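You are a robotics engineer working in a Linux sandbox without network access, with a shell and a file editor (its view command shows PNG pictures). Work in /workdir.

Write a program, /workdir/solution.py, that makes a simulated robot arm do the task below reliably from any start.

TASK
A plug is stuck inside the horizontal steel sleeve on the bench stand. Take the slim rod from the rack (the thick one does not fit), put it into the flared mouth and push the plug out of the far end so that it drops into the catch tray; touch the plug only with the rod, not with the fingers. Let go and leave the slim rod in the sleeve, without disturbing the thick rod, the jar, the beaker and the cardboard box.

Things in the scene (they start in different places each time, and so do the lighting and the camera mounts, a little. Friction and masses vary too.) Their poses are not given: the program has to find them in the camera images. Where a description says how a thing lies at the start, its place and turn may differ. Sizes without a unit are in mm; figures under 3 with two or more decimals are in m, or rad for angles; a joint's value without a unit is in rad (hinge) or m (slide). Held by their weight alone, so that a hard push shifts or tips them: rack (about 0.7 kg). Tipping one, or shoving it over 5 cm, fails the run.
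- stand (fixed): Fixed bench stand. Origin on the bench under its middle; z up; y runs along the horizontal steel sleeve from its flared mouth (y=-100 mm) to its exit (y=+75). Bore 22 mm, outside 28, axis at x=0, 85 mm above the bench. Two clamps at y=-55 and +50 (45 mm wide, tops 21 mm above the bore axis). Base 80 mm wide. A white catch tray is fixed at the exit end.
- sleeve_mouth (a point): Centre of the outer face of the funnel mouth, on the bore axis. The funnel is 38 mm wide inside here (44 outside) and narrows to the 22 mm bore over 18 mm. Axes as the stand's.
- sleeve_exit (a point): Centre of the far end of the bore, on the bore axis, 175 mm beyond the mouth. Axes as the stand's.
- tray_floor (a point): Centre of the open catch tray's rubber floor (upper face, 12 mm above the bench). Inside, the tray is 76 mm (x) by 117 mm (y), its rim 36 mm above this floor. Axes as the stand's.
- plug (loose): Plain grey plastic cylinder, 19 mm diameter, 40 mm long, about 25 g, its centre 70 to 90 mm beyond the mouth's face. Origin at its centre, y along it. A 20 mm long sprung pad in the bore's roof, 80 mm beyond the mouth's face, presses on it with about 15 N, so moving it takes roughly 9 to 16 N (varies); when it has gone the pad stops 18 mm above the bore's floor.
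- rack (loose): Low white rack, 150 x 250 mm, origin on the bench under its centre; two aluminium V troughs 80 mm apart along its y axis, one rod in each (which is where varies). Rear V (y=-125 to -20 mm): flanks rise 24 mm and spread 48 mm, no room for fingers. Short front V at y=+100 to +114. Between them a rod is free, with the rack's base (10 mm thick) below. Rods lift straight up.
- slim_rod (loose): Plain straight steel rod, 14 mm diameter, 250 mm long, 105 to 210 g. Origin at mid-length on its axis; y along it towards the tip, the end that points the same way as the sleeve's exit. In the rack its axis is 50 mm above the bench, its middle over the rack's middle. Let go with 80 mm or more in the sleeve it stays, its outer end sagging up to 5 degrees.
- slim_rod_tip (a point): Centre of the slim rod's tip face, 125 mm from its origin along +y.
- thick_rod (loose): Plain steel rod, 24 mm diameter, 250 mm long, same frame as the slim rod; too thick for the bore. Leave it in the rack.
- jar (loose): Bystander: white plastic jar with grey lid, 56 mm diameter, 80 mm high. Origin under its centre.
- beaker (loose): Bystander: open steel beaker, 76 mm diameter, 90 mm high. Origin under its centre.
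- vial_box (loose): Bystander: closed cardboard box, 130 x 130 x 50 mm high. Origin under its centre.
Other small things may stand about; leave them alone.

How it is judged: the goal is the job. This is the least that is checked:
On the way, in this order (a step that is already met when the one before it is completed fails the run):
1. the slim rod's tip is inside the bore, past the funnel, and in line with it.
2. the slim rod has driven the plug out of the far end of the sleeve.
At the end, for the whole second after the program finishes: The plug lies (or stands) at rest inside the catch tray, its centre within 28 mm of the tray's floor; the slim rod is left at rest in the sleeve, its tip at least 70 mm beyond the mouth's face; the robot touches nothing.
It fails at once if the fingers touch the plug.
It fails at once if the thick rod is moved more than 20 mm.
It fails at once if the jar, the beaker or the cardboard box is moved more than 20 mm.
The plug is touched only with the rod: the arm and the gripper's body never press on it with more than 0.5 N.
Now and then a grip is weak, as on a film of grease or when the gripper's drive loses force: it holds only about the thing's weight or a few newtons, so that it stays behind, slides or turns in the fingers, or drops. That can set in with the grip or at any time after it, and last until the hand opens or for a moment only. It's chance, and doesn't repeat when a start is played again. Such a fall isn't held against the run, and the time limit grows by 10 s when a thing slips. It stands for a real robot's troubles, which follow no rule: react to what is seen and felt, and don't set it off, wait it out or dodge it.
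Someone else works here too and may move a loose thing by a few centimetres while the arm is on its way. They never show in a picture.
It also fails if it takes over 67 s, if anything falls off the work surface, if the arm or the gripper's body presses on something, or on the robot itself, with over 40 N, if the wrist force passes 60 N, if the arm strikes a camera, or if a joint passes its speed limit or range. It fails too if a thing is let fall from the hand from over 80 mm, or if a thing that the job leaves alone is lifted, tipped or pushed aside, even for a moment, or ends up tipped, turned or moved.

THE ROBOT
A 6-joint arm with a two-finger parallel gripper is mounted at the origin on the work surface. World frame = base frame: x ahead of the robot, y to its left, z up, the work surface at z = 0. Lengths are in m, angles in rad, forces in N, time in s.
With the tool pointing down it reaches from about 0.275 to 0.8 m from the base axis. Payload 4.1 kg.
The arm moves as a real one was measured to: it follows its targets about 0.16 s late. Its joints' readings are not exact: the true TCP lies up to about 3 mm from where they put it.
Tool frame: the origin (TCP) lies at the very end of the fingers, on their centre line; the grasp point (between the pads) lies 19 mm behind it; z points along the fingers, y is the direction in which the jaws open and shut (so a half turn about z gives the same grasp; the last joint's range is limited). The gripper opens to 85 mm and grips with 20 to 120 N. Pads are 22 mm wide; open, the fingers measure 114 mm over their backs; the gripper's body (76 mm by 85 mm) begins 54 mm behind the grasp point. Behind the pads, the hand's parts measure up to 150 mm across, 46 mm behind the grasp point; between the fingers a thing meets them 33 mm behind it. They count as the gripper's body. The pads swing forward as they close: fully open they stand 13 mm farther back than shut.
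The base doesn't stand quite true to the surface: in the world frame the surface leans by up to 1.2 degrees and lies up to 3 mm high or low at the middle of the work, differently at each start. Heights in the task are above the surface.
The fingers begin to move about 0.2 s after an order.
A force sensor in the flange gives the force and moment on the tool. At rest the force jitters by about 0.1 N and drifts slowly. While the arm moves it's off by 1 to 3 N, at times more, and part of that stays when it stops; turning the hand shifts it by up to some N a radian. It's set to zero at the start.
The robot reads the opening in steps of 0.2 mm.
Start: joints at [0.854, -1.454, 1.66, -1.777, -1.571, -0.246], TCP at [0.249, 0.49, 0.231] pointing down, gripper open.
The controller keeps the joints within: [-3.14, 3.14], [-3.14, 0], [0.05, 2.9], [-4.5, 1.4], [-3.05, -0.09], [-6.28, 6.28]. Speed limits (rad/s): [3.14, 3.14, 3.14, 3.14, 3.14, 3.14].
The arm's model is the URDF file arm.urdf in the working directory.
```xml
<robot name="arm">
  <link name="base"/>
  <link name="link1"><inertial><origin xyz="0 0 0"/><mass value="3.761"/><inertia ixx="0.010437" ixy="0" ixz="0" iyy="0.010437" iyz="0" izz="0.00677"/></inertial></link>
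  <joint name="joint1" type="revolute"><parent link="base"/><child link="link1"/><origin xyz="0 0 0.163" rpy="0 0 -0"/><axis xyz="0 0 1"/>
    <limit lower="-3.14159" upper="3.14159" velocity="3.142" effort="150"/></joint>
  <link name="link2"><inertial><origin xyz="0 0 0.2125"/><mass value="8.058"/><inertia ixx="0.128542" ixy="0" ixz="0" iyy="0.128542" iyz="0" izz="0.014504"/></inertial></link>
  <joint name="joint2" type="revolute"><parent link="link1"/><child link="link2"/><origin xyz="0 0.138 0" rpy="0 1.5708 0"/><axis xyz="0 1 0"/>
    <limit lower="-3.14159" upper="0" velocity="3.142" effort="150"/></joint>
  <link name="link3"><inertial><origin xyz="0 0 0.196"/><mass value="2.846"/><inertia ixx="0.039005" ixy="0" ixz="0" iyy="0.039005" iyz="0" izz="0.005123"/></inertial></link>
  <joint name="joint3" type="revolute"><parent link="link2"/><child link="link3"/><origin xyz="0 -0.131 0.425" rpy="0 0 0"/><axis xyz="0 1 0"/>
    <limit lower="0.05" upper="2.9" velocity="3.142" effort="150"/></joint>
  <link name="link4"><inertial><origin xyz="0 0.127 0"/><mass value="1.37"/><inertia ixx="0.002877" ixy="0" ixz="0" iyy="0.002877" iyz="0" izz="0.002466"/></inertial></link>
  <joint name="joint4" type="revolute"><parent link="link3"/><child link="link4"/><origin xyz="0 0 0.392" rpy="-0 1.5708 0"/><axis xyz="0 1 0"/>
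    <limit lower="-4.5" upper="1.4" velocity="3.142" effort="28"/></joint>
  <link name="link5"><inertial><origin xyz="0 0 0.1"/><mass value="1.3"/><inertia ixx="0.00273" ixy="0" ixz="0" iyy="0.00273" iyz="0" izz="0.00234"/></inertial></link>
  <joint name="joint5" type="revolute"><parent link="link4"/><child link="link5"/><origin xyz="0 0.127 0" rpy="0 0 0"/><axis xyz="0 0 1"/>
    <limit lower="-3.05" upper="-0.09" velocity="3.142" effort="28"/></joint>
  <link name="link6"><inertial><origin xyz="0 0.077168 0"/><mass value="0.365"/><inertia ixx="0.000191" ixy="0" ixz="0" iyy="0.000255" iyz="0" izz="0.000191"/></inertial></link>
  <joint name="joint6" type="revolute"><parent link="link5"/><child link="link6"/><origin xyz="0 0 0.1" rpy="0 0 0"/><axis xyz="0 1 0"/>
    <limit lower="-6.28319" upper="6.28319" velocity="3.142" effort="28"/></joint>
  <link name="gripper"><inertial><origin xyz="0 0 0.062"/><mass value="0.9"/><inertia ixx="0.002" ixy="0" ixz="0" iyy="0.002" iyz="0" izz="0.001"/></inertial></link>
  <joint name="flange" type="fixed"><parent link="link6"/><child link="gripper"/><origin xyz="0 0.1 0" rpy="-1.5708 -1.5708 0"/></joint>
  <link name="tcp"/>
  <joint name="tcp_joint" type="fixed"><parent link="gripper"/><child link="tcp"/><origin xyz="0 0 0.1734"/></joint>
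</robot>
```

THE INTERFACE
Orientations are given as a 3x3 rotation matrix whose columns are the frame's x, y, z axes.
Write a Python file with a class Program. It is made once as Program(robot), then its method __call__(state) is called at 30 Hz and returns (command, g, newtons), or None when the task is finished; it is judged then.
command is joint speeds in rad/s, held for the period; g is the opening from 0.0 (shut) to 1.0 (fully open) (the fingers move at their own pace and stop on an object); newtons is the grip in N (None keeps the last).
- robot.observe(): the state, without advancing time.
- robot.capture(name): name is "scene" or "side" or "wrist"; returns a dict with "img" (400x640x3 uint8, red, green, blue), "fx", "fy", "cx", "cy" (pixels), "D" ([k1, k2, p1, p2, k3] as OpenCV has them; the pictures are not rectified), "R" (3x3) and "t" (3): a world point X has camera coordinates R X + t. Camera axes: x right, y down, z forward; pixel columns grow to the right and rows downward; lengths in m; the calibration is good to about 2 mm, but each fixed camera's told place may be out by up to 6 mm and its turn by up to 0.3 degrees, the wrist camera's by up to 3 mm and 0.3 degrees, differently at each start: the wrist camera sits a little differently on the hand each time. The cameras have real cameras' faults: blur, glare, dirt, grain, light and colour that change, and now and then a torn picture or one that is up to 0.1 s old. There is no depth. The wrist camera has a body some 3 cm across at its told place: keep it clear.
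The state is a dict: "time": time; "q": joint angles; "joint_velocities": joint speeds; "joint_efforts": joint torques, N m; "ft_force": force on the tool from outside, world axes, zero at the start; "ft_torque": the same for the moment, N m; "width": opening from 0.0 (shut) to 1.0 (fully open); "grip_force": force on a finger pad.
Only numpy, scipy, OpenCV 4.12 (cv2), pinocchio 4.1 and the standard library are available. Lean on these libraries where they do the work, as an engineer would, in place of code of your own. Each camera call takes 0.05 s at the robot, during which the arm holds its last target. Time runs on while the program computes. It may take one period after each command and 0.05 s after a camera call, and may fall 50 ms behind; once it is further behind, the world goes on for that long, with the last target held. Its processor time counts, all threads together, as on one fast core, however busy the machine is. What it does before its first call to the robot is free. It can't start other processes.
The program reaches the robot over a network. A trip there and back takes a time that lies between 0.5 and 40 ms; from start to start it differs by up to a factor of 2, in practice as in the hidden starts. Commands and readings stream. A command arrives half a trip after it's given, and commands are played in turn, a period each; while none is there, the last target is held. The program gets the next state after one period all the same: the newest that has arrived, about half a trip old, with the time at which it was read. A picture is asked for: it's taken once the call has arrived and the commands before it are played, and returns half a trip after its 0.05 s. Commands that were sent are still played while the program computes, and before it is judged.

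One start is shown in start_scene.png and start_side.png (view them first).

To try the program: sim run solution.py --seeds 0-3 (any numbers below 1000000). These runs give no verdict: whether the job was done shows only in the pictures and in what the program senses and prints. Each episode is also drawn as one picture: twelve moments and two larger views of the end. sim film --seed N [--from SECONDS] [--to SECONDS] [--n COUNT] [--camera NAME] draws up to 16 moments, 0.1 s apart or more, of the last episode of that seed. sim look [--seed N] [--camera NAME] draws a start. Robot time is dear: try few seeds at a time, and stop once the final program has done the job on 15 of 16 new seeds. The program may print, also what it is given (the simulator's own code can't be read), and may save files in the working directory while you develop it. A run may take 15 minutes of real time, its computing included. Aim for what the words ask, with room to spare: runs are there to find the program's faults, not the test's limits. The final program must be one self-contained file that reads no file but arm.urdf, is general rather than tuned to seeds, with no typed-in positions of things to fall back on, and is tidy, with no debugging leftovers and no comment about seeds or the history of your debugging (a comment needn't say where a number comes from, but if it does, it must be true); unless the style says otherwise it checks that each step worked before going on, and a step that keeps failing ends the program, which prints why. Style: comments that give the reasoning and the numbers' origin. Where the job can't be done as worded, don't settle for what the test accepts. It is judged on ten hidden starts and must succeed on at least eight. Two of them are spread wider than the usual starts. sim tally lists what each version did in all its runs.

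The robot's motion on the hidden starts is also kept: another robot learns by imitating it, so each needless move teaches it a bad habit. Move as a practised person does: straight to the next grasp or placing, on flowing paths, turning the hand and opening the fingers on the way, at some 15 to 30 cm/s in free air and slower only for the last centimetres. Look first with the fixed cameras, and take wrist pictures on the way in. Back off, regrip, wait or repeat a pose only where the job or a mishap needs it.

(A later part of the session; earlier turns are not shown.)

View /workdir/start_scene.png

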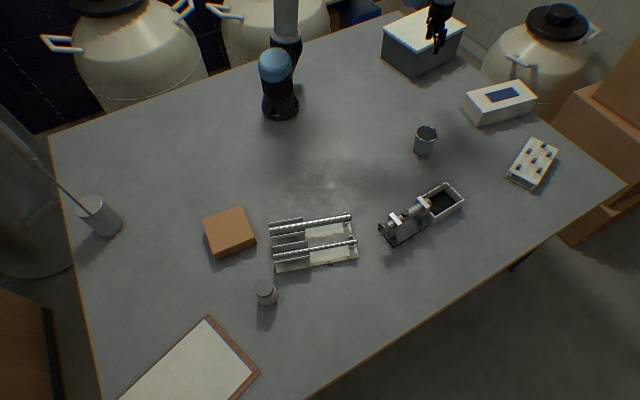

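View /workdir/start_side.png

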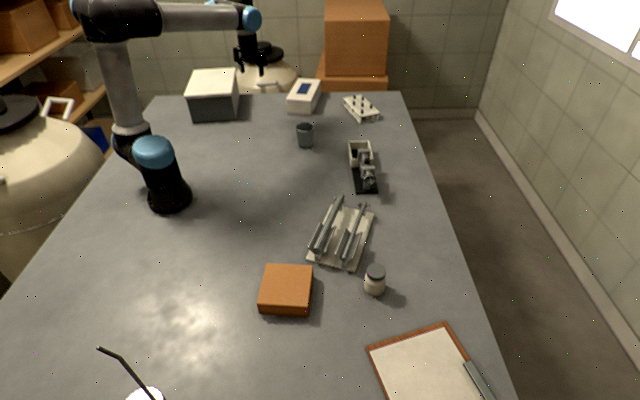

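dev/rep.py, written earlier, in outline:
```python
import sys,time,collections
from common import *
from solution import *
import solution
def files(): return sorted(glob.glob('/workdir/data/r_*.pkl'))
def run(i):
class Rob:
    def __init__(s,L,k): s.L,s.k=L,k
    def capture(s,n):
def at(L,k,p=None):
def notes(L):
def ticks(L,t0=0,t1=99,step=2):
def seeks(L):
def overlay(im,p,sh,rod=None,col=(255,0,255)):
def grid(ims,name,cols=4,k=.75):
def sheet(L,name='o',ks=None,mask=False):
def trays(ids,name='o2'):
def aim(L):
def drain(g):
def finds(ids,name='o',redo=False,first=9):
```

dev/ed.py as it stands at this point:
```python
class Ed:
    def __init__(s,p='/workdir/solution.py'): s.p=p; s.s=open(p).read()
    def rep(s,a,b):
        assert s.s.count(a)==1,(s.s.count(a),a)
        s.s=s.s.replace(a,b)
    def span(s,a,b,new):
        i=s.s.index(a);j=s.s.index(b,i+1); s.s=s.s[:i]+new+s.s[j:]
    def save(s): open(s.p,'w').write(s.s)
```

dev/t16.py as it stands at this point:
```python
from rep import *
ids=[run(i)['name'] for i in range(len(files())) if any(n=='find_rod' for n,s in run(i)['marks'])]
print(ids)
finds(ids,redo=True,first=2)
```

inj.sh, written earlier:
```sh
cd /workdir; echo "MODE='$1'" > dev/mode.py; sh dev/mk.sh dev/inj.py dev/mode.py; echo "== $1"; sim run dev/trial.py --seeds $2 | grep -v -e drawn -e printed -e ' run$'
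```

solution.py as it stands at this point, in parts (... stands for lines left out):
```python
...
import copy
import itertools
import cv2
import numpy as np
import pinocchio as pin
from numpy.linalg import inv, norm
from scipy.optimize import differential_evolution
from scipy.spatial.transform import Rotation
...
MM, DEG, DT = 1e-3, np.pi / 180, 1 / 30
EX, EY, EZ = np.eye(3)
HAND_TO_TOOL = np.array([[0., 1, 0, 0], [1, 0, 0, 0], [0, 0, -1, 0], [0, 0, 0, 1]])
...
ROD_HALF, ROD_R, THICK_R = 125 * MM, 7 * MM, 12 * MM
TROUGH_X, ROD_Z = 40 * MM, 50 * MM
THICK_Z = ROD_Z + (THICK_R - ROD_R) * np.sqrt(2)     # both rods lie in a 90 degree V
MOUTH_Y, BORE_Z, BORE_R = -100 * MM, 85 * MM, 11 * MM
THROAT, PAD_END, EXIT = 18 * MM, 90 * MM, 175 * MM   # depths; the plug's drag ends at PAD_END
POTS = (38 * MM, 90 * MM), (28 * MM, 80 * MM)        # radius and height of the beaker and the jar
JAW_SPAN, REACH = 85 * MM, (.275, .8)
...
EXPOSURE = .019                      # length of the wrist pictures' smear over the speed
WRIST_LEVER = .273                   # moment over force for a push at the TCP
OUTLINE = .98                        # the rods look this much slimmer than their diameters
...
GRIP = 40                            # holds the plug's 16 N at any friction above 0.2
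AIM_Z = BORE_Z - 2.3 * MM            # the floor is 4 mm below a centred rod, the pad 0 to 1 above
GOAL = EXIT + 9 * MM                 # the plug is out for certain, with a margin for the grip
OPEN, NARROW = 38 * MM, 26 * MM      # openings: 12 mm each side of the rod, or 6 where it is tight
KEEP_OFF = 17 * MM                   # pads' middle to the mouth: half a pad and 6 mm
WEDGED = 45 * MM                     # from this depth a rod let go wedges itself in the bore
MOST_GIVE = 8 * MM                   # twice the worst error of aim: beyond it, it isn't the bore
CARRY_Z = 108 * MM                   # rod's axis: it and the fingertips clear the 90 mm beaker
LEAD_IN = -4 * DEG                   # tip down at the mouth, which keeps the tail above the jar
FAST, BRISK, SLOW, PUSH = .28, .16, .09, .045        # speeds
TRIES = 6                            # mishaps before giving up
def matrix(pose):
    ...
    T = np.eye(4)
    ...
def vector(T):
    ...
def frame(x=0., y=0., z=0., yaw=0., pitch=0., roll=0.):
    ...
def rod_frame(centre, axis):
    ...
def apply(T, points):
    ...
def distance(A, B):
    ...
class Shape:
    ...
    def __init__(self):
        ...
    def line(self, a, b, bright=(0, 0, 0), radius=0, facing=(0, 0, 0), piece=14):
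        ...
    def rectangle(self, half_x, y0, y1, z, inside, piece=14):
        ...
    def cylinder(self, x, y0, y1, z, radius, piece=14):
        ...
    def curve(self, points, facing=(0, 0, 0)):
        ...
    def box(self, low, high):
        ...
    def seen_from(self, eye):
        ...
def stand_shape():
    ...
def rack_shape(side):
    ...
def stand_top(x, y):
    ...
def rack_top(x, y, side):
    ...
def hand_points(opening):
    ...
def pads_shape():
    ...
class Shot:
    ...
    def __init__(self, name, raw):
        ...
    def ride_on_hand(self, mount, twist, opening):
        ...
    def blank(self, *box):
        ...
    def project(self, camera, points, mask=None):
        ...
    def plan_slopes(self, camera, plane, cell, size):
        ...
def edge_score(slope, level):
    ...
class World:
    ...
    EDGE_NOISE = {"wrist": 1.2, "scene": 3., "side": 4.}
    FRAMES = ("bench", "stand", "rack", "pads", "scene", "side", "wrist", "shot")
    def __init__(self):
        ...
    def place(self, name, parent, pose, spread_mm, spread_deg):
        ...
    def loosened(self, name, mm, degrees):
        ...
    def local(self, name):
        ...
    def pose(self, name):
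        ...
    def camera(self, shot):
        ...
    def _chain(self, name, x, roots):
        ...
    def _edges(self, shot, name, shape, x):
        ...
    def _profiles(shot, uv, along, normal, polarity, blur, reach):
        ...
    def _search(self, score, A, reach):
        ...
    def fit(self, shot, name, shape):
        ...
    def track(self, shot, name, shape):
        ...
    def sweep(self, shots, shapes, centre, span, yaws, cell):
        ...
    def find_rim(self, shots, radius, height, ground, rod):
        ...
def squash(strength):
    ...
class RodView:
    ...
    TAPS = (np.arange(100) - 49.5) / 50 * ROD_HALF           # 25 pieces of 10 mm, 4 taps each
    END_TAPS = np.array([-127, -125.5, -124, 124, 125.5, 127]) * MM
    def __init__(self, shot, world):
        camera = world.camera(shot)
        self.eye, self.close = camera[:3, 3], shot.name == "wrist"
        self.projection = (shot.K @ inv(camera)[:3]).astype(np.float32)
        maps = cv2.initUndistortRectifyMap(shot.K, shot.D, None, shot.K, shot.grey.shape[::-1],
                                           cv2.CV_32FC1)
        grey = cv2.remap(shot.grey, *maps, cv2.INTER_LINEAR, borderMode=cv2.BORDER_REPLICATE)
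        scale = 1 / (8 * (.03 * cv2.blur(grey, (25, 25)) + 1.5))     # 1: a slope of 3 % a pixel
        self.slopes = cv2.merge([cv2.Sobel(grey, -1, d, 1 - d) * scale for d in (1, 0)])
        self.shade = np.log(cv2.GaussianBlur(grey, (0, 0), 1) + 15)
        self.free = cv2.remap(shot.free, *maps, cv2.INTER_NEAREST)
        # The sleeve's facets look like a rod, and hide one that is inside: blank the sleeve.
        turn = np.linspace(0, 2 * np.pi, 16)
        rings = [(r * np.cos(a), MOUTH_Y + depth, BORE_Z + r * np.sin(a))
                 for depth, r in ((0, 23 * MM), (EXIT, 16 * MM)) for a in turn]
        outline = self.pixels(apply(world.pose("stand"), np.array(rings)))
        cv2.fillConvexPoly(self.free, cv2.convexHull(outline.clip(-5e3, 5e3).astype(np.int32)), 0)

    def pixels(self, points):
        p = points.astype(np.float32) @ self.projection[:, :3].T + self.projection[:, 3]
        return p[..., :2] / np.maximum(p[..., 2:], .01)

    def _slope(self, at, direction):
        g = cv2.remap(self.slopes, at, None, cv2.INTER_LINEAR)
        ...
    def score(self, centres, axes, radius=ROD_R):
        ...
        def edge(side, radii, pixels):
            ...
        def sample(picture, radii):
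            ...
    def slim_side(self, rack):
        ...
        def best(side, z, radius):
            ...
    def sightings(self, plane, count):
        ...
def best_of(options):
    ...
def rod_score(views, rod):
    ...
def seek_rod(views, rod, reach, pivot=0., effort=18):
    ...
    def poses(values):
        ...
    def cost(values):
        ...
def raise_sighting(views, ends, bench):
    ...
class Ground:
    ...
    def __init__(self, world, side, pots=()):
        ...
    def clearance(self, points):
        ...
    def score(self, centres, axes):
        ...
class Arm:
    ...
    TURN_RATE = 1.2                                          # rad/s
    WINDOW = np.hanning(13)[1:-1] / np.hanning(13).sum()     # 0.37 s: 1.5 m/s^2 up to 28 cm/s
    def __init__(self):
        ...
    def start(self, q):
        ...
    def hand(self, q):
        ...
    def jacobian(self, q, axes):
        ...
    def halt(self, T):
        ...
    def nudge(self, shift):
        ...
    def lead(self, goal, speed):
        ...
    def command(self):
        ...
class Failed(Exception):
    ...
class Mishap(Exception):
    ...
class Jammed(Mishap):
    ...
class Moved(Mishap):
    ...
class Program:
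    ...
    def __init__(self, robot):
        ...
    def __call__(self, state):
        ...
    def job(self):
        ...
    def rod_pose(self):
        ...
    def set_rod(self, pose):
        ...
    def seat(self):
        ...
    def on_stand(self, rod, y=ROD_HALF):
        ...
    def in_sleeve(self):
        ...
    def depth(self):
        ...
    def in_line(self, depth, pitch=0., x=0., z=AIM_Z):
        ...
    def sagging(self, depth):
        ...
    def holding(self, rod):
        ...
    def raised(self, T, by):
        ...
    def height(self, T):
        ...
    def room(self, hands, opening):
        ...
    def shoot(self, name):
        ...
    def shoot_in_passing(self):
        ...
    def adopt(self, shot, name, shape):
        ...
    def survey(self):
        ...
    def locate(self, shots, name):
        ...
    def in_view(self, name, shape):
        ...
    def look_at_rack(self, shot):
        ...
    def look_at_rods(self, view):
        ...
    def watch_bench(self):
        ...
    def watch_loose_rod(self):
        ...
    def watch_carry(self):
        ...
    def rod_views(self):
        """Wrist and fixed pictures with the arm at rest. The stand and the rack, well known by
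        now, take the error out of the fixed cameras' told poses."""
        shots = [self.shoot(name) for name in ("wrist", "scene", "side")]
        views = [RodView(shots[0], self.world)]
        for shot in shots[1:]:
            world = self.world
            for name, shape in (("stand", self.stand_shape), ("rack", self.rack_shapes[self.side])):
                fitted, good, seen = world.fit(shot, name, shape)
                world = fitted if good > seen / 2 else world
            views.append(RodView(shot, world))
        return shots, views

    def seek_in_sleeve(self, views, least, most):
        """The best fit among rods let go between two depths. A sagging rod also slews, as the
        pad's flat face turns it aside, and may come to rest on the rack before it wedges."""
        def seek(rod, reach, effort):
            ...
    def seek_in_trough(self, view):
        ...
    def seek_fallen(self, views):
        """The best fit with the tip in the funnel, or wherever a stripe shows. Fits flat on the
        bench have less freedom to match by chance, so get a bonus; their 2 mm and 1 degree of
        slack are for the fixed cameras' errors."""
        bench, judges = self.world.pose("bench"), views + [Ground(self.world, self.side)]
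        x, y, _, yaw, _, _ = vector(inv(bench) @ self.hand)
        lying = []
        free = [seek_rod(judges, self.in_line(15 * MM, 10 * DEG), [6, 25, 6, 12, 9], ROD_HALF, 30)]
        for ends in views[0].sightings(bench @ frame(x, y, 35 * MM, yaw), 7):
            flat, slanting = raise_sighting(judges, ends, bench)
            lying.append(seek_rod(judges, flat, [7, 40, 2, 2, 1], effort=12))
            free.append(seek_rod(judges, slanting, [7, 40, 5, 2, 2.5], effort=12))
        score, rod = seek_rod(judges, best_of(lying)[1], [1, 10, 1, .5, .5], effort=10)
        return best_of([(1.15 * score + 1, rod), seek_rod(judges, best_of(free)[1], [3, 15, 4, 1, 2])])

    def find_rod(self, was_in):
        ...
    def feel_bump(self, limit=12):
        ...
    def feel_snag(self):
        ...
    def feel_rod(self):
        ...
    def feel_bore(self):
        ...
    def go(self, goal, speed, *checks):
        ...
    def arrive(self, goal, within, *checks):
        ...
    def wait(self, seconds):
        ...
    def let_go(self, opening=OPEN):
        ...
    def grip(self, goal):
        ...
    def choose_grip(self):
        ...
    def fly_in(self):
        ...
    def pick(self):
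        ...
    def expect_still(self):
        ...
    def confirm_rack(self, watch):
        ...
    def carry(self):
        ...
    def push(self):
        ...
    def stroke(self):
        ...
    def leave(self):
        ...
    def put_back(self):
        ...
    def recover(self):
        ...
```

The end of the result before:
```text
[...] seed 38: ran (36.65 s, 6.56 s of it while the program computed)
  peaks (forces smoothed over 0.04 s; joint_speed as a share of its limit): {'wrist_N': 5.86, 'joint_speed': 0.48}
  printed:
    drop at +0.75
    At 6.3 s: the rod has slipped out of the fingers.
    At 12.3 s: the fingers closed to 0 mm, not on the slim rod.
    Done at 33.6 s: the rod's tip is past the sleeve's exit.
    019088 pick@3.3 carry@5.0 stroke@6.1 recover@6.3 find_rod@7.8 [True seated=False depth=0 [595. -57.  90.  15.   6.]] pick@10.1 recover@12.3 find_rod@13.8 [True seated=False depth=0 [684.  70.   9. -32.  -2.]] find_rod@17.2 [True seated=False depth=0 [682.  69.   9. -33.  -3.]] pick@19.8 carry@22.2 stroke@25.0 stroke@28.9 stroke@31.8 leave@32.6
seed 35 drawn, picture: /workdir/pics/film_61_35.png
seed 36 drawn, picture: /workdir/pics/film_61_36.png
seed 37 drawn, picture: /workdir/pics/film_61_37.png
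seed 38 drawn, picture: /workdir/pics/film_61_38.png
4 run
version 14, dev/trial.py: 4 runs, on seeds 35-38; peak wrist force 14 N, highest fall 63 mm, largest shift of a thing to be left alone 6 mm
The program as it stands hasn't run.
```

```bash
cd /workdir/dev; python3 -c "
from rep import *
finds(['836846','239957','908358','019088']);trays(['836846','239957','019088'])"
```

View /workdir/pics/o.png

View /workdir/pics/o2.png

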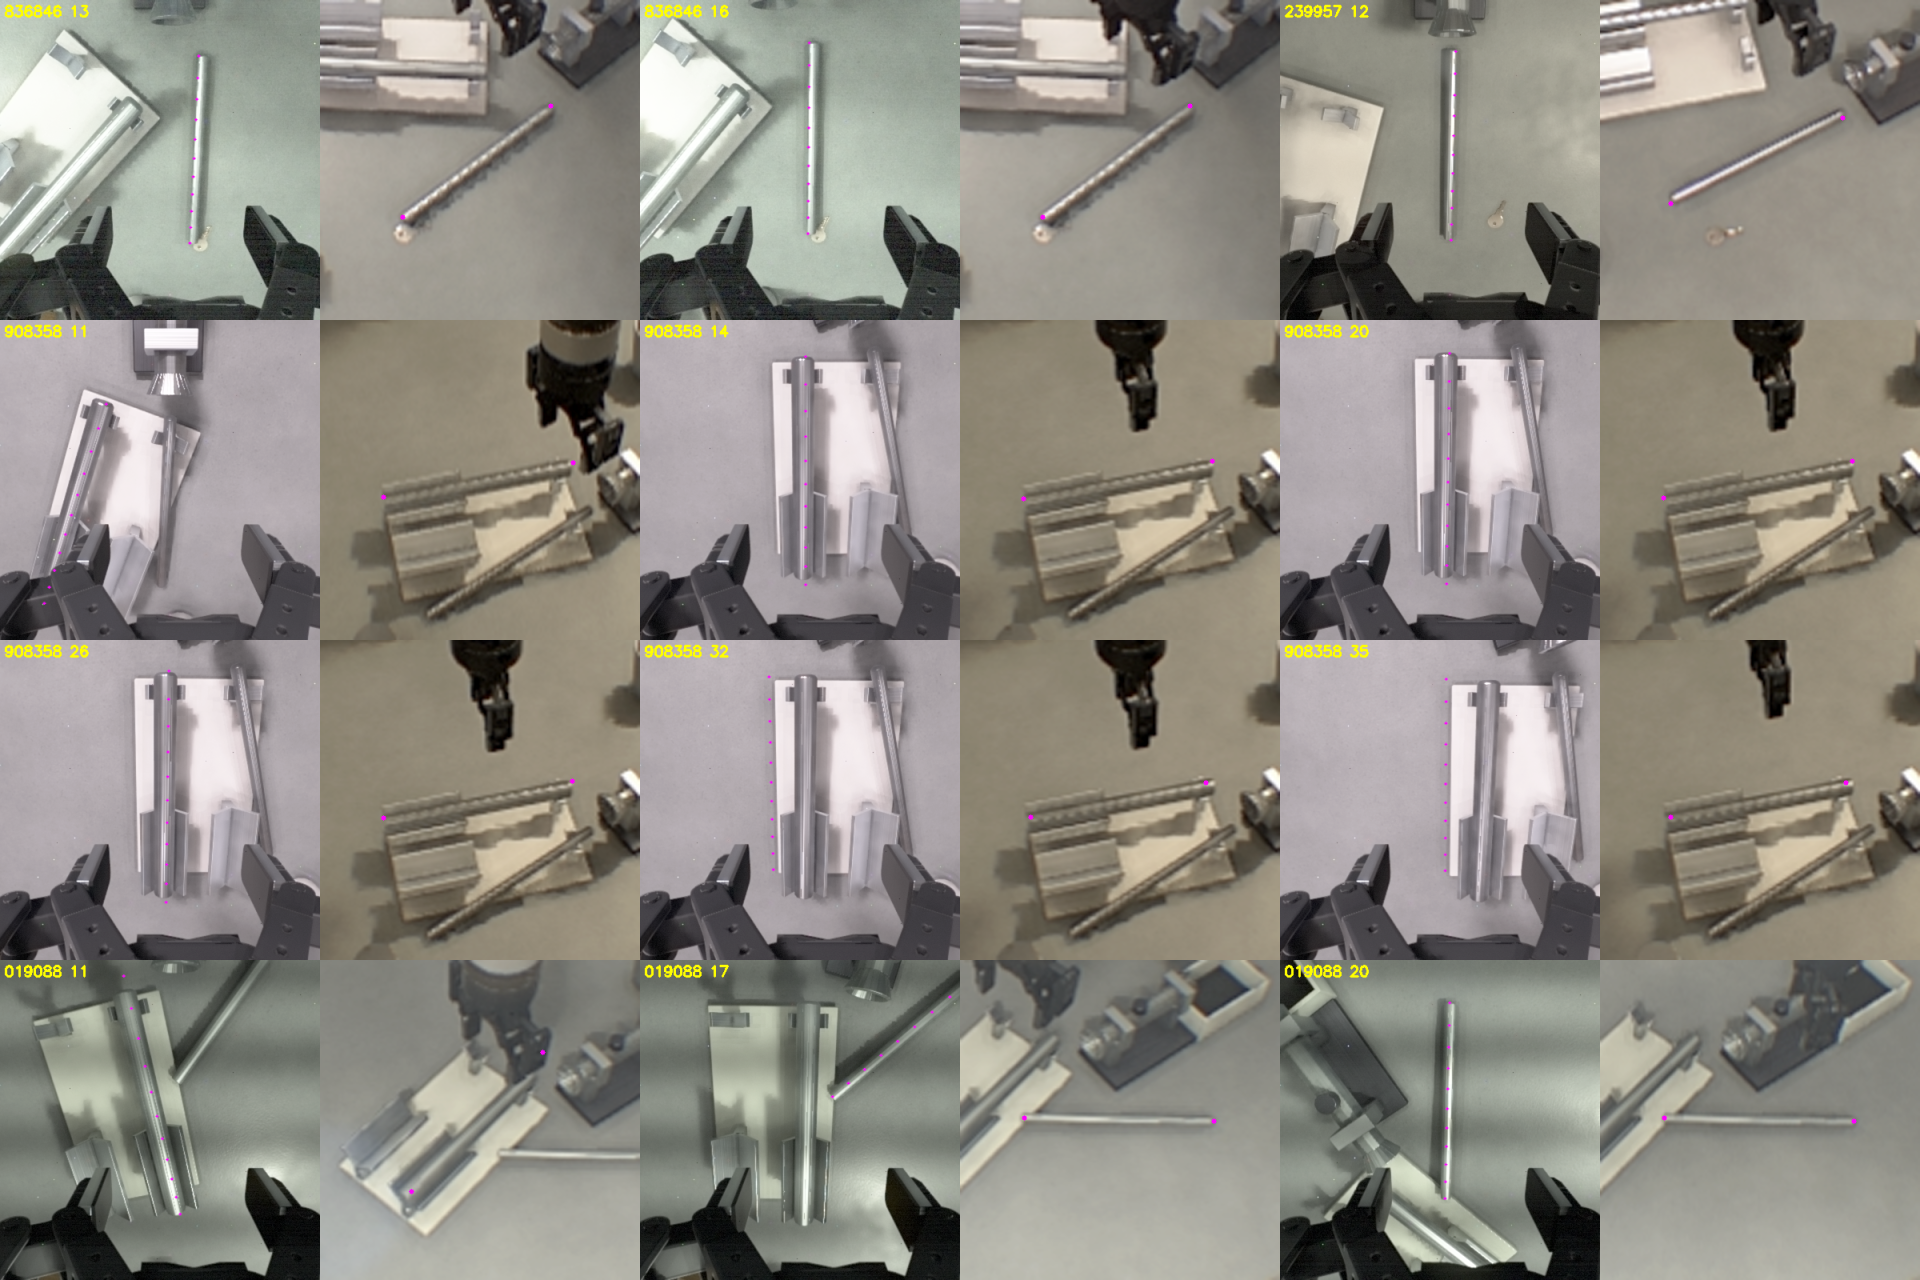

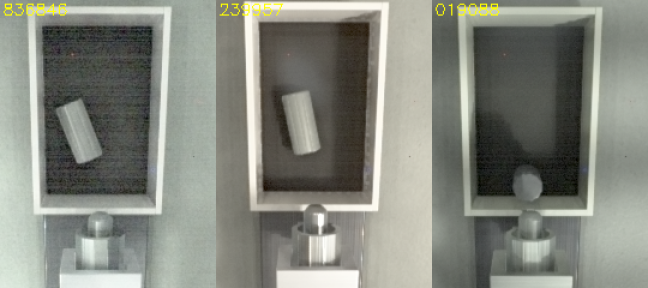

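```bash
cd /workdir/dev; export OMP_NUM_THREADS=1 OPENBLAS_NUM_THREADS=1; cat > e.py <<'E'
from ed import *
e=Ed()
e.span("        # The sleeve's facets look like a rod","    def pixels(self",'''        # The sleeve's facets look like a rod, and it hides one that is inside.
        self.blank(world.pose("stand") @ frame(0, MOUTH_Y, BORE_Z), (0, 23 * MM), (EXIT, 16 * MM))

    def blank(self, T, *rings):
        """Ignore a round thing along the y axis of T, given by its ends' (y, radius)."""
        turn = np.linspace(0, 2 * np.pi, 16)
        points = np.array([(r * np.cos(a), y, r * np.sin(a)) for y, r in rings for a in turn])
        outline = self.pixels(apply(T, points)).clip(-5e3, 5e3).astype(np.int32)
        cv2.fillConvexPoly(self.free, cv2.convexHull(outline), 0)

''')
e.rep('''            views.append(RodView(shot, world))
        return shots, views
''','''            views.append(RodView(shot, world))
        thick = self.world.pose("rack") @ frame(-self.side * TROUGH_X, 0, THICK_Z)
        for view in views:               # the thick rod's highlight is as wide as the slim rod
            view.blank(thick, (-ROD_HALF, THICK_R + MM), (ROD_HALF, THICK_R + MM))
        return shots, views
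''')
e.save()
E
python3 e.py; cat > t23.py <<'E'
from rep import *
_s=solution.seek_rod
def sk(views,rod,reach,*a,**k):
    s,r=_s(views,rod,reach,*a,**k)
    if len(views)==4 and s>1.5: print('  ',reach,'%.1f'%s,np.array([rod_score([v],r) for v in views]),(vector(r)*U)[:5])
    return s,r
solution.seek_rod=sk
finds(['908358','019088'],redo=True,first=3)
E
python3 t23.py
```

View /workdir/pics/o.png

```text
   [6, 25, 6, 12, 9] 4.6 [ 0.8  1.9  2.1 -0.2] [603.8 -68.5  41.3  -0.2  16.8]
   [7, 40, 5, 2, 2.5] 5.0 [ 1.3  2.9  1.3 -0.4] [ 604.1 -115.1   28.     0.1   10.4]
   [3, 15, 4, 1, 2] 5.9 [ 1.2  3.2  1.6 -0.2] [ 604.3 -115.2   29.2    0.1   10.9]
908358 11 True False depth 0 [ 604.3 -115.2   29.2    0.1   10.9] 6.0s
   [7, 40, 2, 2, 1] 2.7 [ 2.   0.   0.7 -0. ] [461.5 -75.4   3.7 -16.9  -1. ]
   [7, 40, 5, 2, 2.5] 2.3 [ 2.6  0.  -0.4 -0. ] [466.7 -88.   13.8 -17.1  -1. ]
   [7, 40, 5, 2, 2.5] 3.3 [ 2.4  2.4  1.7 -3.2] [ 604.3 -117.6   33.8   -0.1    7.1]
   [1, 10, 1, 0.5, 0.5] 2.9 [ 2.3  0.   0.8 -0.2] [460.9 -77.5   3.6 -17.   -0.9]
   [3, 15, 4, 1, 2] 3.8 [ 2.5  2.6  1.7 -3.1] [ 604.3 -117.2   34.1   -0.     7.2]
908358 14 True False depth 0 [460.9 -77.5   3.7 -17.   -1. ] 7.1s
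   [7, 40, 2, 2, 1] 3.1 [ 2.5  0.   0.9 -0.3] [462.  -73.2   3.9 -17.   -1.2]
   [7, 40, 5, 2, 2.5] 2.7 [ 2.2  0.   0.7 -0.2] [455.9 -94.1   4.  -16.9  -0.8]
   [7, 40, 5, 2, 2.5] 4.4 [ 3.1  3.3  1.  -3. ] [ 604.6 -117.6   31.2    0.8   11.4]
   [7, 40, 5, 2, 2.5] 2.8 [ 3.7  0.  -0.5 -0.4] [466.4 -89.2  13.8 -16.7  -1.3]
   [7, 40, 5, 2, 2.5] 2.3 [ 0.8  0.   2.1 -0.6] [ 598.7 -139.7   62.5   -5.7  -25. ]
   [1, 10, 1, 0.5, 0.5] 3.5 [ 2.7  0.   0.8 -0. ] [461.8 -74.3   3.6 -16.9  -0.9]
   [3, 15, 4, 1, 2] 5.0 [ 4.   2.  -0.3 -0.7] [ 605.6 -115.8   29.6    1.    11.2]
908358 20 True False depth 0 [461.8 -74.3   3.5 -16.9  -1. ] 6.6s
   [7, 40, 2, 2, 1] 4.5 [ 4.7  0.2  0.9 -1.2] [684.   70.6   5.1 -30.8   0.3]
   [7, 40, 5, 2, 2.5] 8.8 [ 5.6  3.9  0.1 -0.9] [684.6  71.3   9.8 -32.3  -2.7]
   [7, 40, 2, 2, 1] 2.3 [ 5.3 -0.2 -1.6 -1.2] [685.7  69.    4.1 -33.1  -0.8]
   [7, 40, 5, 2, 2.5] 5.0 [ 4.3  3.2  0.7 -3.3] [687.1  68.5  17.2 -34.4   2. ]
   [7, 40, 2, 2, 1] 3.7 [ 3.2  0.5  0.3 -0.3] [684.8  71.1   4.4 -29.1  -0.7]
   [7, 40, 5, 2, 2.5] 3.6 [ 3.4  0.2  0.6 -0.6] [685.1  71.1   4.2 -29.6  -0.5]
   [1, 10, 1, 0.5, 0.5] 5.1 [ 5.7 -0.1  1.1 -1.7] [684.9  70.9   5.8 -31.2   0.7]
   [3, 15, 4, 1, 2] 9.7 [ 5.9  3.9  0.3 -0.4] [683.4  69.7   9.4 -32.3  -2.6]
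019088 11 True False depth 0 [683.4  69.7   9.4 -32.3  -2.6] 5.8s
   [7, 40, 2, 2, 1] 4.7 [ 6.3 -1.6  0.8 -0.8] [686.4  70.8   4.6 -31.6  -0.1]
   [7, 40, 5, 2, 2.5] 6.0 [ 6.1  2.   1.  -3.1] [684.   72.4  14.2 -33.   -5.2]
   [7, 40, 2, 2, 1] 3.7 [ 1.3  1.   1.8 -0.4] [451.8 -17.6   3.2  15.4  -0.9]
   [7, 40, 5, 2, 2.5] 3.5 [ 1.   1.1  2.  -0.6] [451.3 -15.2   4.1  15.5  -1.5]
   [7, 40, 5, 2, 2.5] 3.4 [ 3.5  4.  -1.  -3. ] [672.7  52.6  13.1 -32.4  -4.5]
   [7, 40, 5, 2, 2.5] 1.5 [ 0.8  0.6  0.5 -0.4] [691.3  56.5   7.6 -32.3  -2.4]
   [1, 10, 1, 0.5, 0.5] 5.2 [ 6.7 -1.5  1.1 -1.1] [685.6  70.5   5.1 -31.5   0.2]
   [3, 15, 4, 1, 2] 6.6 [ 6.2  2.3  1.1 -3. ] [684.2  72.2  14.  -33.1  -5.2]
019088 17 True False depth 0 [685.6  70.5   4.  -31.5  -0.4] 5.9s
   [7, 40, 2, 2, 1] 7.0 [10.9 -1.6 -0.4 -2. ] [680.4  66.2   5.3 -32.6  -0.9]
   [7, 40, 5, 2, 2.5] 9.4 [ 8.8  4.2 -0.4 -3.1] [683.5  66.6  14.3 -34.2  -0.2]
   [7, 40, 2, 2, 1] 3.9 [ 4.9 -0.9  0.7 -0.7] [684.9  67.1   4.5 -30.9  -0.2]
   [7, 40, 5, 2, 2.5] 5.9 [ 5.1  4.  -0.  -3.1] [685.3  69.1  12.9 -31.2  -4.8]
   [7, 40, 2, 2, 1] 2.1 [ 5.1  0.  -1.3 -1.6] [686.   62.8   5.2 -31.4  -0.1]
   [1, 10, 1, 0.5, 0.5] 9.7 [10.6  1.5 -0.2 -2.2] [680.2  66.1   6.3 -32.7  -1.4]
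   [3, 15, 4, 1, 2] 9.9 [ 8.7  4.7 -0.5 -3. ] [683.8  67.3  13.5 -34.   -0.7]
019088 20 True False depth 0 [680.2  66.1   4.1 -32.7  -0.4] 5.8s
```

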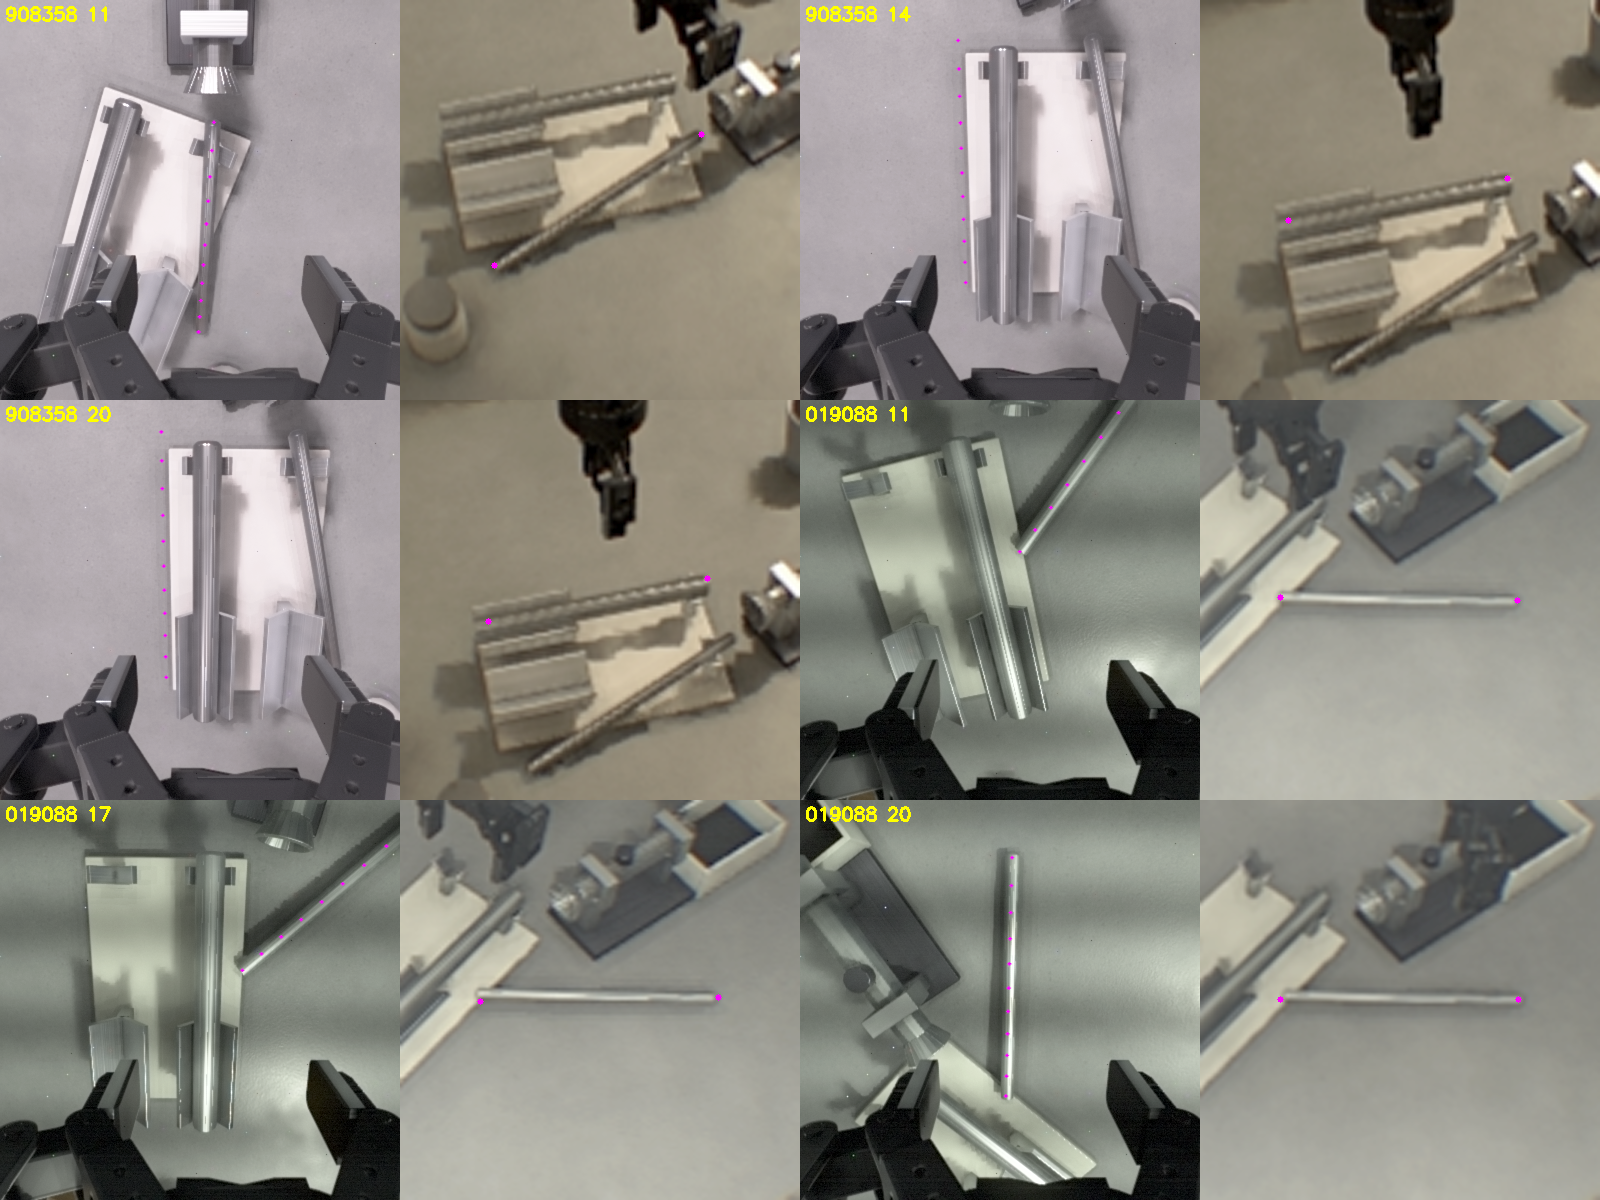

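```bash
cd /workdir/dev; export OMP_NUM_THREADS=1 OPENBLAS_NUM_THREADS=1; sed -i 's/(1.15 \* score + 1, rod)/(1.15 * score, rod)/' ../solution.py; python3 t16.py
```

```bash
cd /workdir; sed -i 's/13.75 \/ 85/13.95 \/ 85/' dev/inj.py; sh dev/inj.sh weak 39-40
```

```text
['153557', '098629', '237144', '876393', '305052', '635686', '983776', '644844', '161391', '916557', '506873', '737417', '286651', '984398', '752594', '908358', '019088', '239957', '836846']
153557 12 True True depth 0 [527.8 -40.1  49.8  12.6   0.7] 0.4s
153557 20 True True depth 0 [528.3 -42.   49.5  12.5   0.7] 0.3s
098629 13 True False depth 0 [611.1 -48.2   3.4  -3.9   1.3] 5.5s
237144 12 True False depth 0 [ 600.3 -229.6    5.8   -7.7    0.1] 6.4s
237144 19 True True depth 0 [ 442.2 -123.4   51.6    0.7    0.2] 0.3s
876393 13 True False depth 42 [586.  -51.2  57.7  -3.9  12.5] 0.7s
305052 13 True False depth 0 [ 608.3 -152.7    3.8   -7.9   -0.4] 6.1s
635686 12 True False depth 0 [599.   16.2   6.6   7.4   0.6] 7.9s
983776 10 True False depth 0 [630.4 -60.2   1.9  -6.6  -0.2] 7.2s
644844 12 False False depth 0 [541.1 -83.9   5.9 -17.6  -0.6] 7.6s
161391 12 True False depth 49 [529.2  48.3  58.8  -5.9  13.4] 0.6s
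916557 10 True True depth 0 [ 497.6 -147.1   47.5   12.1    0.7] 0.5s
506873 12 True False depth 0 [ 874.3 -140.8    6.8   18.6   -0.1] 7.6s
737417 12 True False depth 0 [380.4  42.    4.1 -24.4   0.7] 7.4s
286651 14 True True depth 0 [552.6 -50.3  50.8  13.1   0.1] 0.4s
984398 9 True True depth 0 [491.5 -84.5  48.5  14.3   0.3] 0.4s
984398 21 True False depth 0 [ 691.8 -267.5    6.3    6.7    0.5] 7.3s
752594 14 True True depth 0 [ 425.4 -147.9   49.4  -39.5   -0.9] 0.4s
752594 22 True True depth 0 [ 425.7 -147.5   49.5  -39.5   -0.9] 0.4s
908358 11 True False depth 0 [ 604.3 -115.2   29.2    0.1   10.9] 7.8s
908358 14 True False depth 0 [ 604.3 -117.2   34.1   -0.     7.2] 7.4s
019088 11 True False depth 0 [683.4  69.7   9.4 -32.3  -2.6] 7.8s
019088 17 True False depth 0 [684.2  72.2  14.  -33.1  -5.2] 6.8s
239957 12 True False depth 0 [ 630.8 -110.4    4.9   -2.6   -0.3] 7.2s
836846 13 True False depth 0 [662.2 -84.9   3.9   6.6   0.5] 8.2s
836846 16 True False depth 0 [662.3 -84.    3.8   6.8   0.5] 7.6s
```

```text
== weak
seed 39: ran (22.05 s, 0.51 s of it while the program computed)
  peaks (forces smoothed over 0.04 s; joint_speed as a share of its limit): {'wrist_N': 5.86, 'joint_speed': 0.25}
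    At 10.2 s: the plug didn't come free: the rod slides in the fingers.
    Done at 19.1 s: the rod's tip is past the sleeve's exit.
    323263 pick@2.9 carry@4.8 stroke@7.6 recover@10.2 find_rod@11.8 [True seated=False depth=71 [ 664. -178.   69.   -3.   10.]] pick@12.8 stroke@14.8 leave@18.1
seed 40: ran (25.87 s, 0.7 s of it while the program computed)
  peaks (forces smoothed over 0.04 s; joint_speed as a share of its limit): {'wrist_N': 5.95, 'joint_speed': 0.24}
    At 9.6 s: the plug didn't come free: the rod slides in the fingers.
    At 15.9 s: the plug didn't come free: the rod slides in the fingers.
    Done at 22.9 s: the rod's tip is past the sleeve's exit.
    319839 pick@3.0 carry@4.7 stroke@6.9 recover@9.6 find_rod@11.1 [True seated=False depth=63 [599. -99.  64.  -9.  10.]] pick@12.2 stroke@14.2 recover@15.9 find_rod@17.6 [True seated=False depth=105 [604. -59.  76.  -8.   3.]] pick@18.5 stroke@20.3 leave@21.8
```

```bash
cd /workdir/dev; python3 -c "
from rep import *
L=run('319839');ticks(L,8,9.7,3);print();ticks(L,13.2,16,2);finds(['319839','323263']);trays(['319839','323263'])"
```

View /workdir/pics/o.png

View /workdir/pics/o2.png

```text
8.00 [0. 0.] [  -0.1 -195.6   70.9] [-0.1 31.7 82.6] F [ 1.1 -0.6 -0.9] M [ 7 -3  0] w 12.5 g 39
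8.10 [0. 0.] [  -0.1 -189.8   69.6] [-0.1 37.3 82.6] F [ 0.3 -1.1 -1.2] M [ 6 -3  0] w 12.5 g 39
8.20 [0. 0.] [  -0.1 -184.4   68.6] [-0.1 42.7 82.6] F [-0.1 -1.4 -1.8] M [ 4 -2  1] w 12.5 g 39
8.30 [0. 0.] [  -0.1 -179.4   68.1] [-0.1 47.6 82.6] F [ 0.2 -1.1 -1. ] M [ 4 -2  0] w 12.5 g 39
8.40 [0. 0.] [  -0.1 -174.7   67.9] [-0.1 52.2 82.6] F [-0.1 -0.5 -1.5] M [3 0 0] w 12.5 g 39
8.50 [0. 0.] [  -0.1 -170.2   67.8] [-0.1 56.8 82.5] F [-0.3 -0.7 -2.2] M [ 5 -2  0] w 12.5 g 39
8.60 [0. 0.] [  -0.1 -165.7   67.8] [-0.1 61.3 82.6] F [-0.5 -0.8 -1.4] M [ 4 -3 -1] w 12.5 g 39
8.70 [0. 0.] [  -0.1 -161.1   67.8] [-0.1 65.8 82.6] F [ 0.3 -0.9 -1.8] M [4 0 0] w 12.5 g 39
8.80 [0. 0.] [  -0.1 -156.9   67.8] [-0.1 70.1 82.5] F [ 0.1 -6.9 -1.4] M [-161    0    0] w 12.5 g 39
8.90 [0. 0.] [  -0.  -152.8   67.8] [ 0.  74.2 82.5] F [ 0.  -6.5 -1.3] M [-148   -4    0] w 13.8 g 4
9.00 [0. 0.] [  -0.1 -147.9   67.8] [-0.  79.  82.6] F [ 0.5 -2.6 -1. ] M [-43  -3   0] w 14.0 g 1
9.10 [0. 0.] [  -0.1 -143.4   67.8] [-0.  83.6 82.6] F [ 0.1 -2.9 -1.5] M [-41  -3  -1] w 14.0 g 1
9.20 [0. 0.] [  -0.  -138.9   67.8] [-0.  88.1 82.6] F [-0.6 -2.2 -0.2] M [-48  -3   0] w 14.0 g 1
9.30 [0. 0.] [  -0.  -134.5   67.8] [ 0.  92.5 82.6] F [-1.1 -3.8  0.1] M [-57   0  -1] w 14.0 g 1
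9.40 [0. 0.] [   0.  -129.9   67.9] [ 0.  97.  82.7] F [-1.1 -3.3 -0.3] M [-59   0   0] w 14.0 g 1
9.50 [0. 0.] [   0.  -125.5   67.9] [  0.  101.5  82.7] F [ 0.4 -4.1  0.3] M [-57   4   0] w 14.0 g 1
9.60 [0. 0.] [  -0.  -121.6   67.8] [  0.  104.2  85.8] F [-0.2 -2.5 -0.4] M [-58   5   0] w 14.0 g 1
9.70 [0. 0.] [  -0.  -121.1   67.8] [  0.  104.2  85.8] F [ 0.1 -0.5 -0.7] M [ 3 -1  0] w 14.0 g 1

13.21 [0. 0.] [  -2.9 -232.1   61.2] [ 0.5 63.2 89. ] F [-2. -0. -1.] M [-26   0  -2] w 38.0 g 0
13.32 [0. 0.] [  -2.9 -232.1   53.9] [ 0.5 63.2 89. ] F [-0.7 -0.1  0.4] M [-29   0   0] w 38.0 g 0
13.39 [0. 0.] [  -2.9 -232.    51. ] [ 0.5 63.2 89. ] F [-0.  -1.1 -0.2] M [-26   1   0] w 38.0 g 0
13.46 [0. 0.] [  -2.9 -232.1   48.8] [ 0.5 63.2 89. ] F [ 0.5 -1.   0.2] M [-27   0   0] w 38.0 g 0
13.53 [0. 0.] [  -2.9 -232.1   47. ] [ 0.5 63.2 89. ] F [-0.5 -0.5  1.1] M [-28   0  -2] w 38.0 g 0
13.59 [0. 0.] [  -2.9 -232.1   45.5] [ 0.5 63.2 89. ] F [-0.1  0.1  0.2] M [-26   0  -2] w 38.0 g 0
13.66 [0. 0.] [  -2.9 -232.1   44. ] [ 0.5 63.2 89. ] F [-0.2 -1.3 -0.2] M [-24   1  -1] w 38.0 g 0
13.78 [0. 0.] [  -2.9 -232.1   41.5] [ 0.5 63.2 89. ] F [-0.4 -1.   0.1] M [-25   1  -2] w 38.0 g 0
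13.85 [0. 0.] [  -2.9 -232.1   40.6] [ 0.5 63.2 89. ] F [-0.7 -1.2  0.5] M [-26   0  -2] w 38.0 g 0
13.92 [0. 0.] [  -2.9 -232.1   40. ] [ 0.5 63.2 89. ] F [-0.1 -0.7  0.4] M [-24   0  -1] w 38.0 g 0
13.98 [0. 0.] [  -2.9 -232.1   39.7] [ 0.5 63.2 89. ] F [-0.1 -1.2  0.6] M [-25   0   0] w 38.0 g 0
14.05 [0. 0.] [  -2.9 -232.1   39.6] [ 0.5 63.2 89. ] F [-0.1 -1.   0.5] M [-26   0   0] w 29.7 g 0
14.12 [0. 0.] [  -2.8 -232.1   39.6] [ 0.5 63.2 89. ] F [-0.3 -1.2  0.6] M [-25   0  -1] w 19.9 g 0
14.18 [0. 0.] [  -2.9 -232.1   39.5] [ 0.5 63.2 89. ] F [ 0.1 -1.3  0.6] M [-24  -6  -5] w 12.5 g 40
14.25 [0. 0.] [  -2.8 -232.1   39.5] [ 0.6 63.2 89. ] F [ 0.1 -1.2  0.9] M [-25  -3  -5] w 12.5 g 40
14.32 [0. 0.] [  -2.8 -232.1   39.6] [ 0.5 63.3 89. ] F [ 0.2 -1.1  0.7] M [-23  -3  -4] w 12.5 g 40
14.38 [0. 0.] [  -2.8 -232.2   39.8] [ 0.5 63.3 88.9] F [-0.2 -0.3  0.3] M [-22  -5  -7] w 12.5 g 40
14.45 [0. 0.] [  -2.8 -232.4   40.6] [ 0.5 63.3 88.6] F [-0.1 -0.9 -0.4] M [-29  -2  -4] w 12.5 g 40
14.52 [0. 0.] [  -2.7 -232.8   42.4] [ 0.4 63.5 88.2] F [ 0.4 -0.3 -1.2] M [-28   0  -1] w 12.5 g 40
14.58 [0. 0.] [  -2.4 -233.3   45. ] [ 0.4 63.7 87.6] F [ 0.7 -1.1 -1.9] M [-24   0   0] w 12.5 g 40
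14.65 [0. 0.] [  -2.1 -234.    48.3] [ 0.3 63.8 86.9] F [ 0.7 -1.1 -1.2] M [-18  -1  -1] w 12.5 g 40
14.72 [0. 0.] [  -1.7 -234.7   51.9] [ 0.2 63.9 86.1] F [-0.  -0.8 -2.2] M [-14  -1  -1] w 12.5 g 40
14.78 [0. 0.] [  -1.3 -235.4   55.6] [ 0.2 64.  85.3] F [ 0.3 -0.3 -1.5] M [-11  -1   0] w 12.5 g 40
14.85 [0. 0.] [  -0.9 -235.8   59.2] [ 0.1 64.1 84.5] F [-0.9 -1.1 -1.5] M [-9 -3 -1] w 12.5 g 40
14.92 [0. 0.] [  -0.6 -235.7   62.3] [ 0.1 64.7 83.9] F [-0.3 -1.6 -0.5] M [-10  -3  -1] w 12.5 g 40
14.98 [0. 0.] [  -0.3 -234.7   64.4] [ 0.1 66.  83.5] F [ 0.6 -0.6 -0.3] M [-10  -3  -1] w 12.5 g 40
15.05 [0. 0.] [  -0.2 -233.1   65.7] [ 0.1 67.8 83.1] F [ 0.9 -6.3 -0.6] M [-151   -1    0] w 12.5 g 40
15.12 [0. 0.] [  -0.1 -231.1   66.4] [ 0.1 69.8 82.9] F [ 0.2 -5.9 -0.5] M [-158    0    1] w 12.5 g 40
15.18 [0. 0.] [  -0.1 -228.4   66.7] [ 0.1 72.5 82.8] F [-0.2 -6.8  0.4] M [-154    0    1] w 12.5 g 40
15.25 [0. 0.] [  -0.1 -225.6   66.9] [ 0.1 75.3 82.7] F [-0.2 -6.7 -1.1] M [-140    1    1] w 12.5 g 40
15.32 [0. 0.] [  -0.1 -222.6   66.9] [ 0.1 78.3 82.7] F [-0.1 -6.3 -2.1] M [-135    1    2] w 12.5 g 40
15.38 [0. 0.] [  -0.1 -219.6   66.9] [ 0.1 81.4 82.7] F [-0.1 -2.9 -0.6] M [-56  -4   0] w 12.5 g 40
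15.45 [0. 0.] [  -0.1 -216.2   66.9] [ 0.  84.8 82.8] F [-0.6 -0.9 -1.1] M [-2 -2  0] w 12.5 g 40
15.52 [0. 0.] [  -0.1 -213.1   66.9] [-0.  87.9 82.8] F [ 0.3 -1.3 -0.3] M [-6 -2 -1] w 12.5 g 40
15.58 [0. 0.] [  -0.1 -210.1   66.9] [-0.  90.9 82.8] F [-0.6 -1.4 -1. ] M [-3 -4  0] w 12.5 g 40
15.65 [0. 0.] [  -0.1 -207.1   67. ] [-0.  93.9 82.8] F [ 0.2 -1.7 -1.3] M [-4 -1  0] w 12.5 g 40
15.72 [0. 0.] [  -0.1 -204.1   67. ] [ 0.  96.8 82.8] F [-0.1 -0.9 -0.4] M [-6 -2 -1] w 12.5 g 40
15.78 [0. 0.] [  -0.1 -201.    67. ] [-0.  99.9 82.8] F [ 0.6 -0.8 -1.1] M [-6 -2  0] w 12.5 g 40
15.85 [0. 0.] [  -0.1 -198.1   67. ] [ -0.  102.9  82.8] F [ 0.3 -1.3 -1.7] M [-6 -2 -1] w 12.5 g 40
15.92 [0. 0.] [  -0.1 -195.1   67. ] [ -0.  104.4  85.8] F [-0.3 -0.8 -1.7] M [-5 -3  0] w 12.5 g 40
15.98 [0. 0.] [  -0.1 -193.9   67.1] [ -0.  104.4  85.8] F [-0.3  0.  -1.8] M [ 7 -2  0] w 12.5 g 40
```

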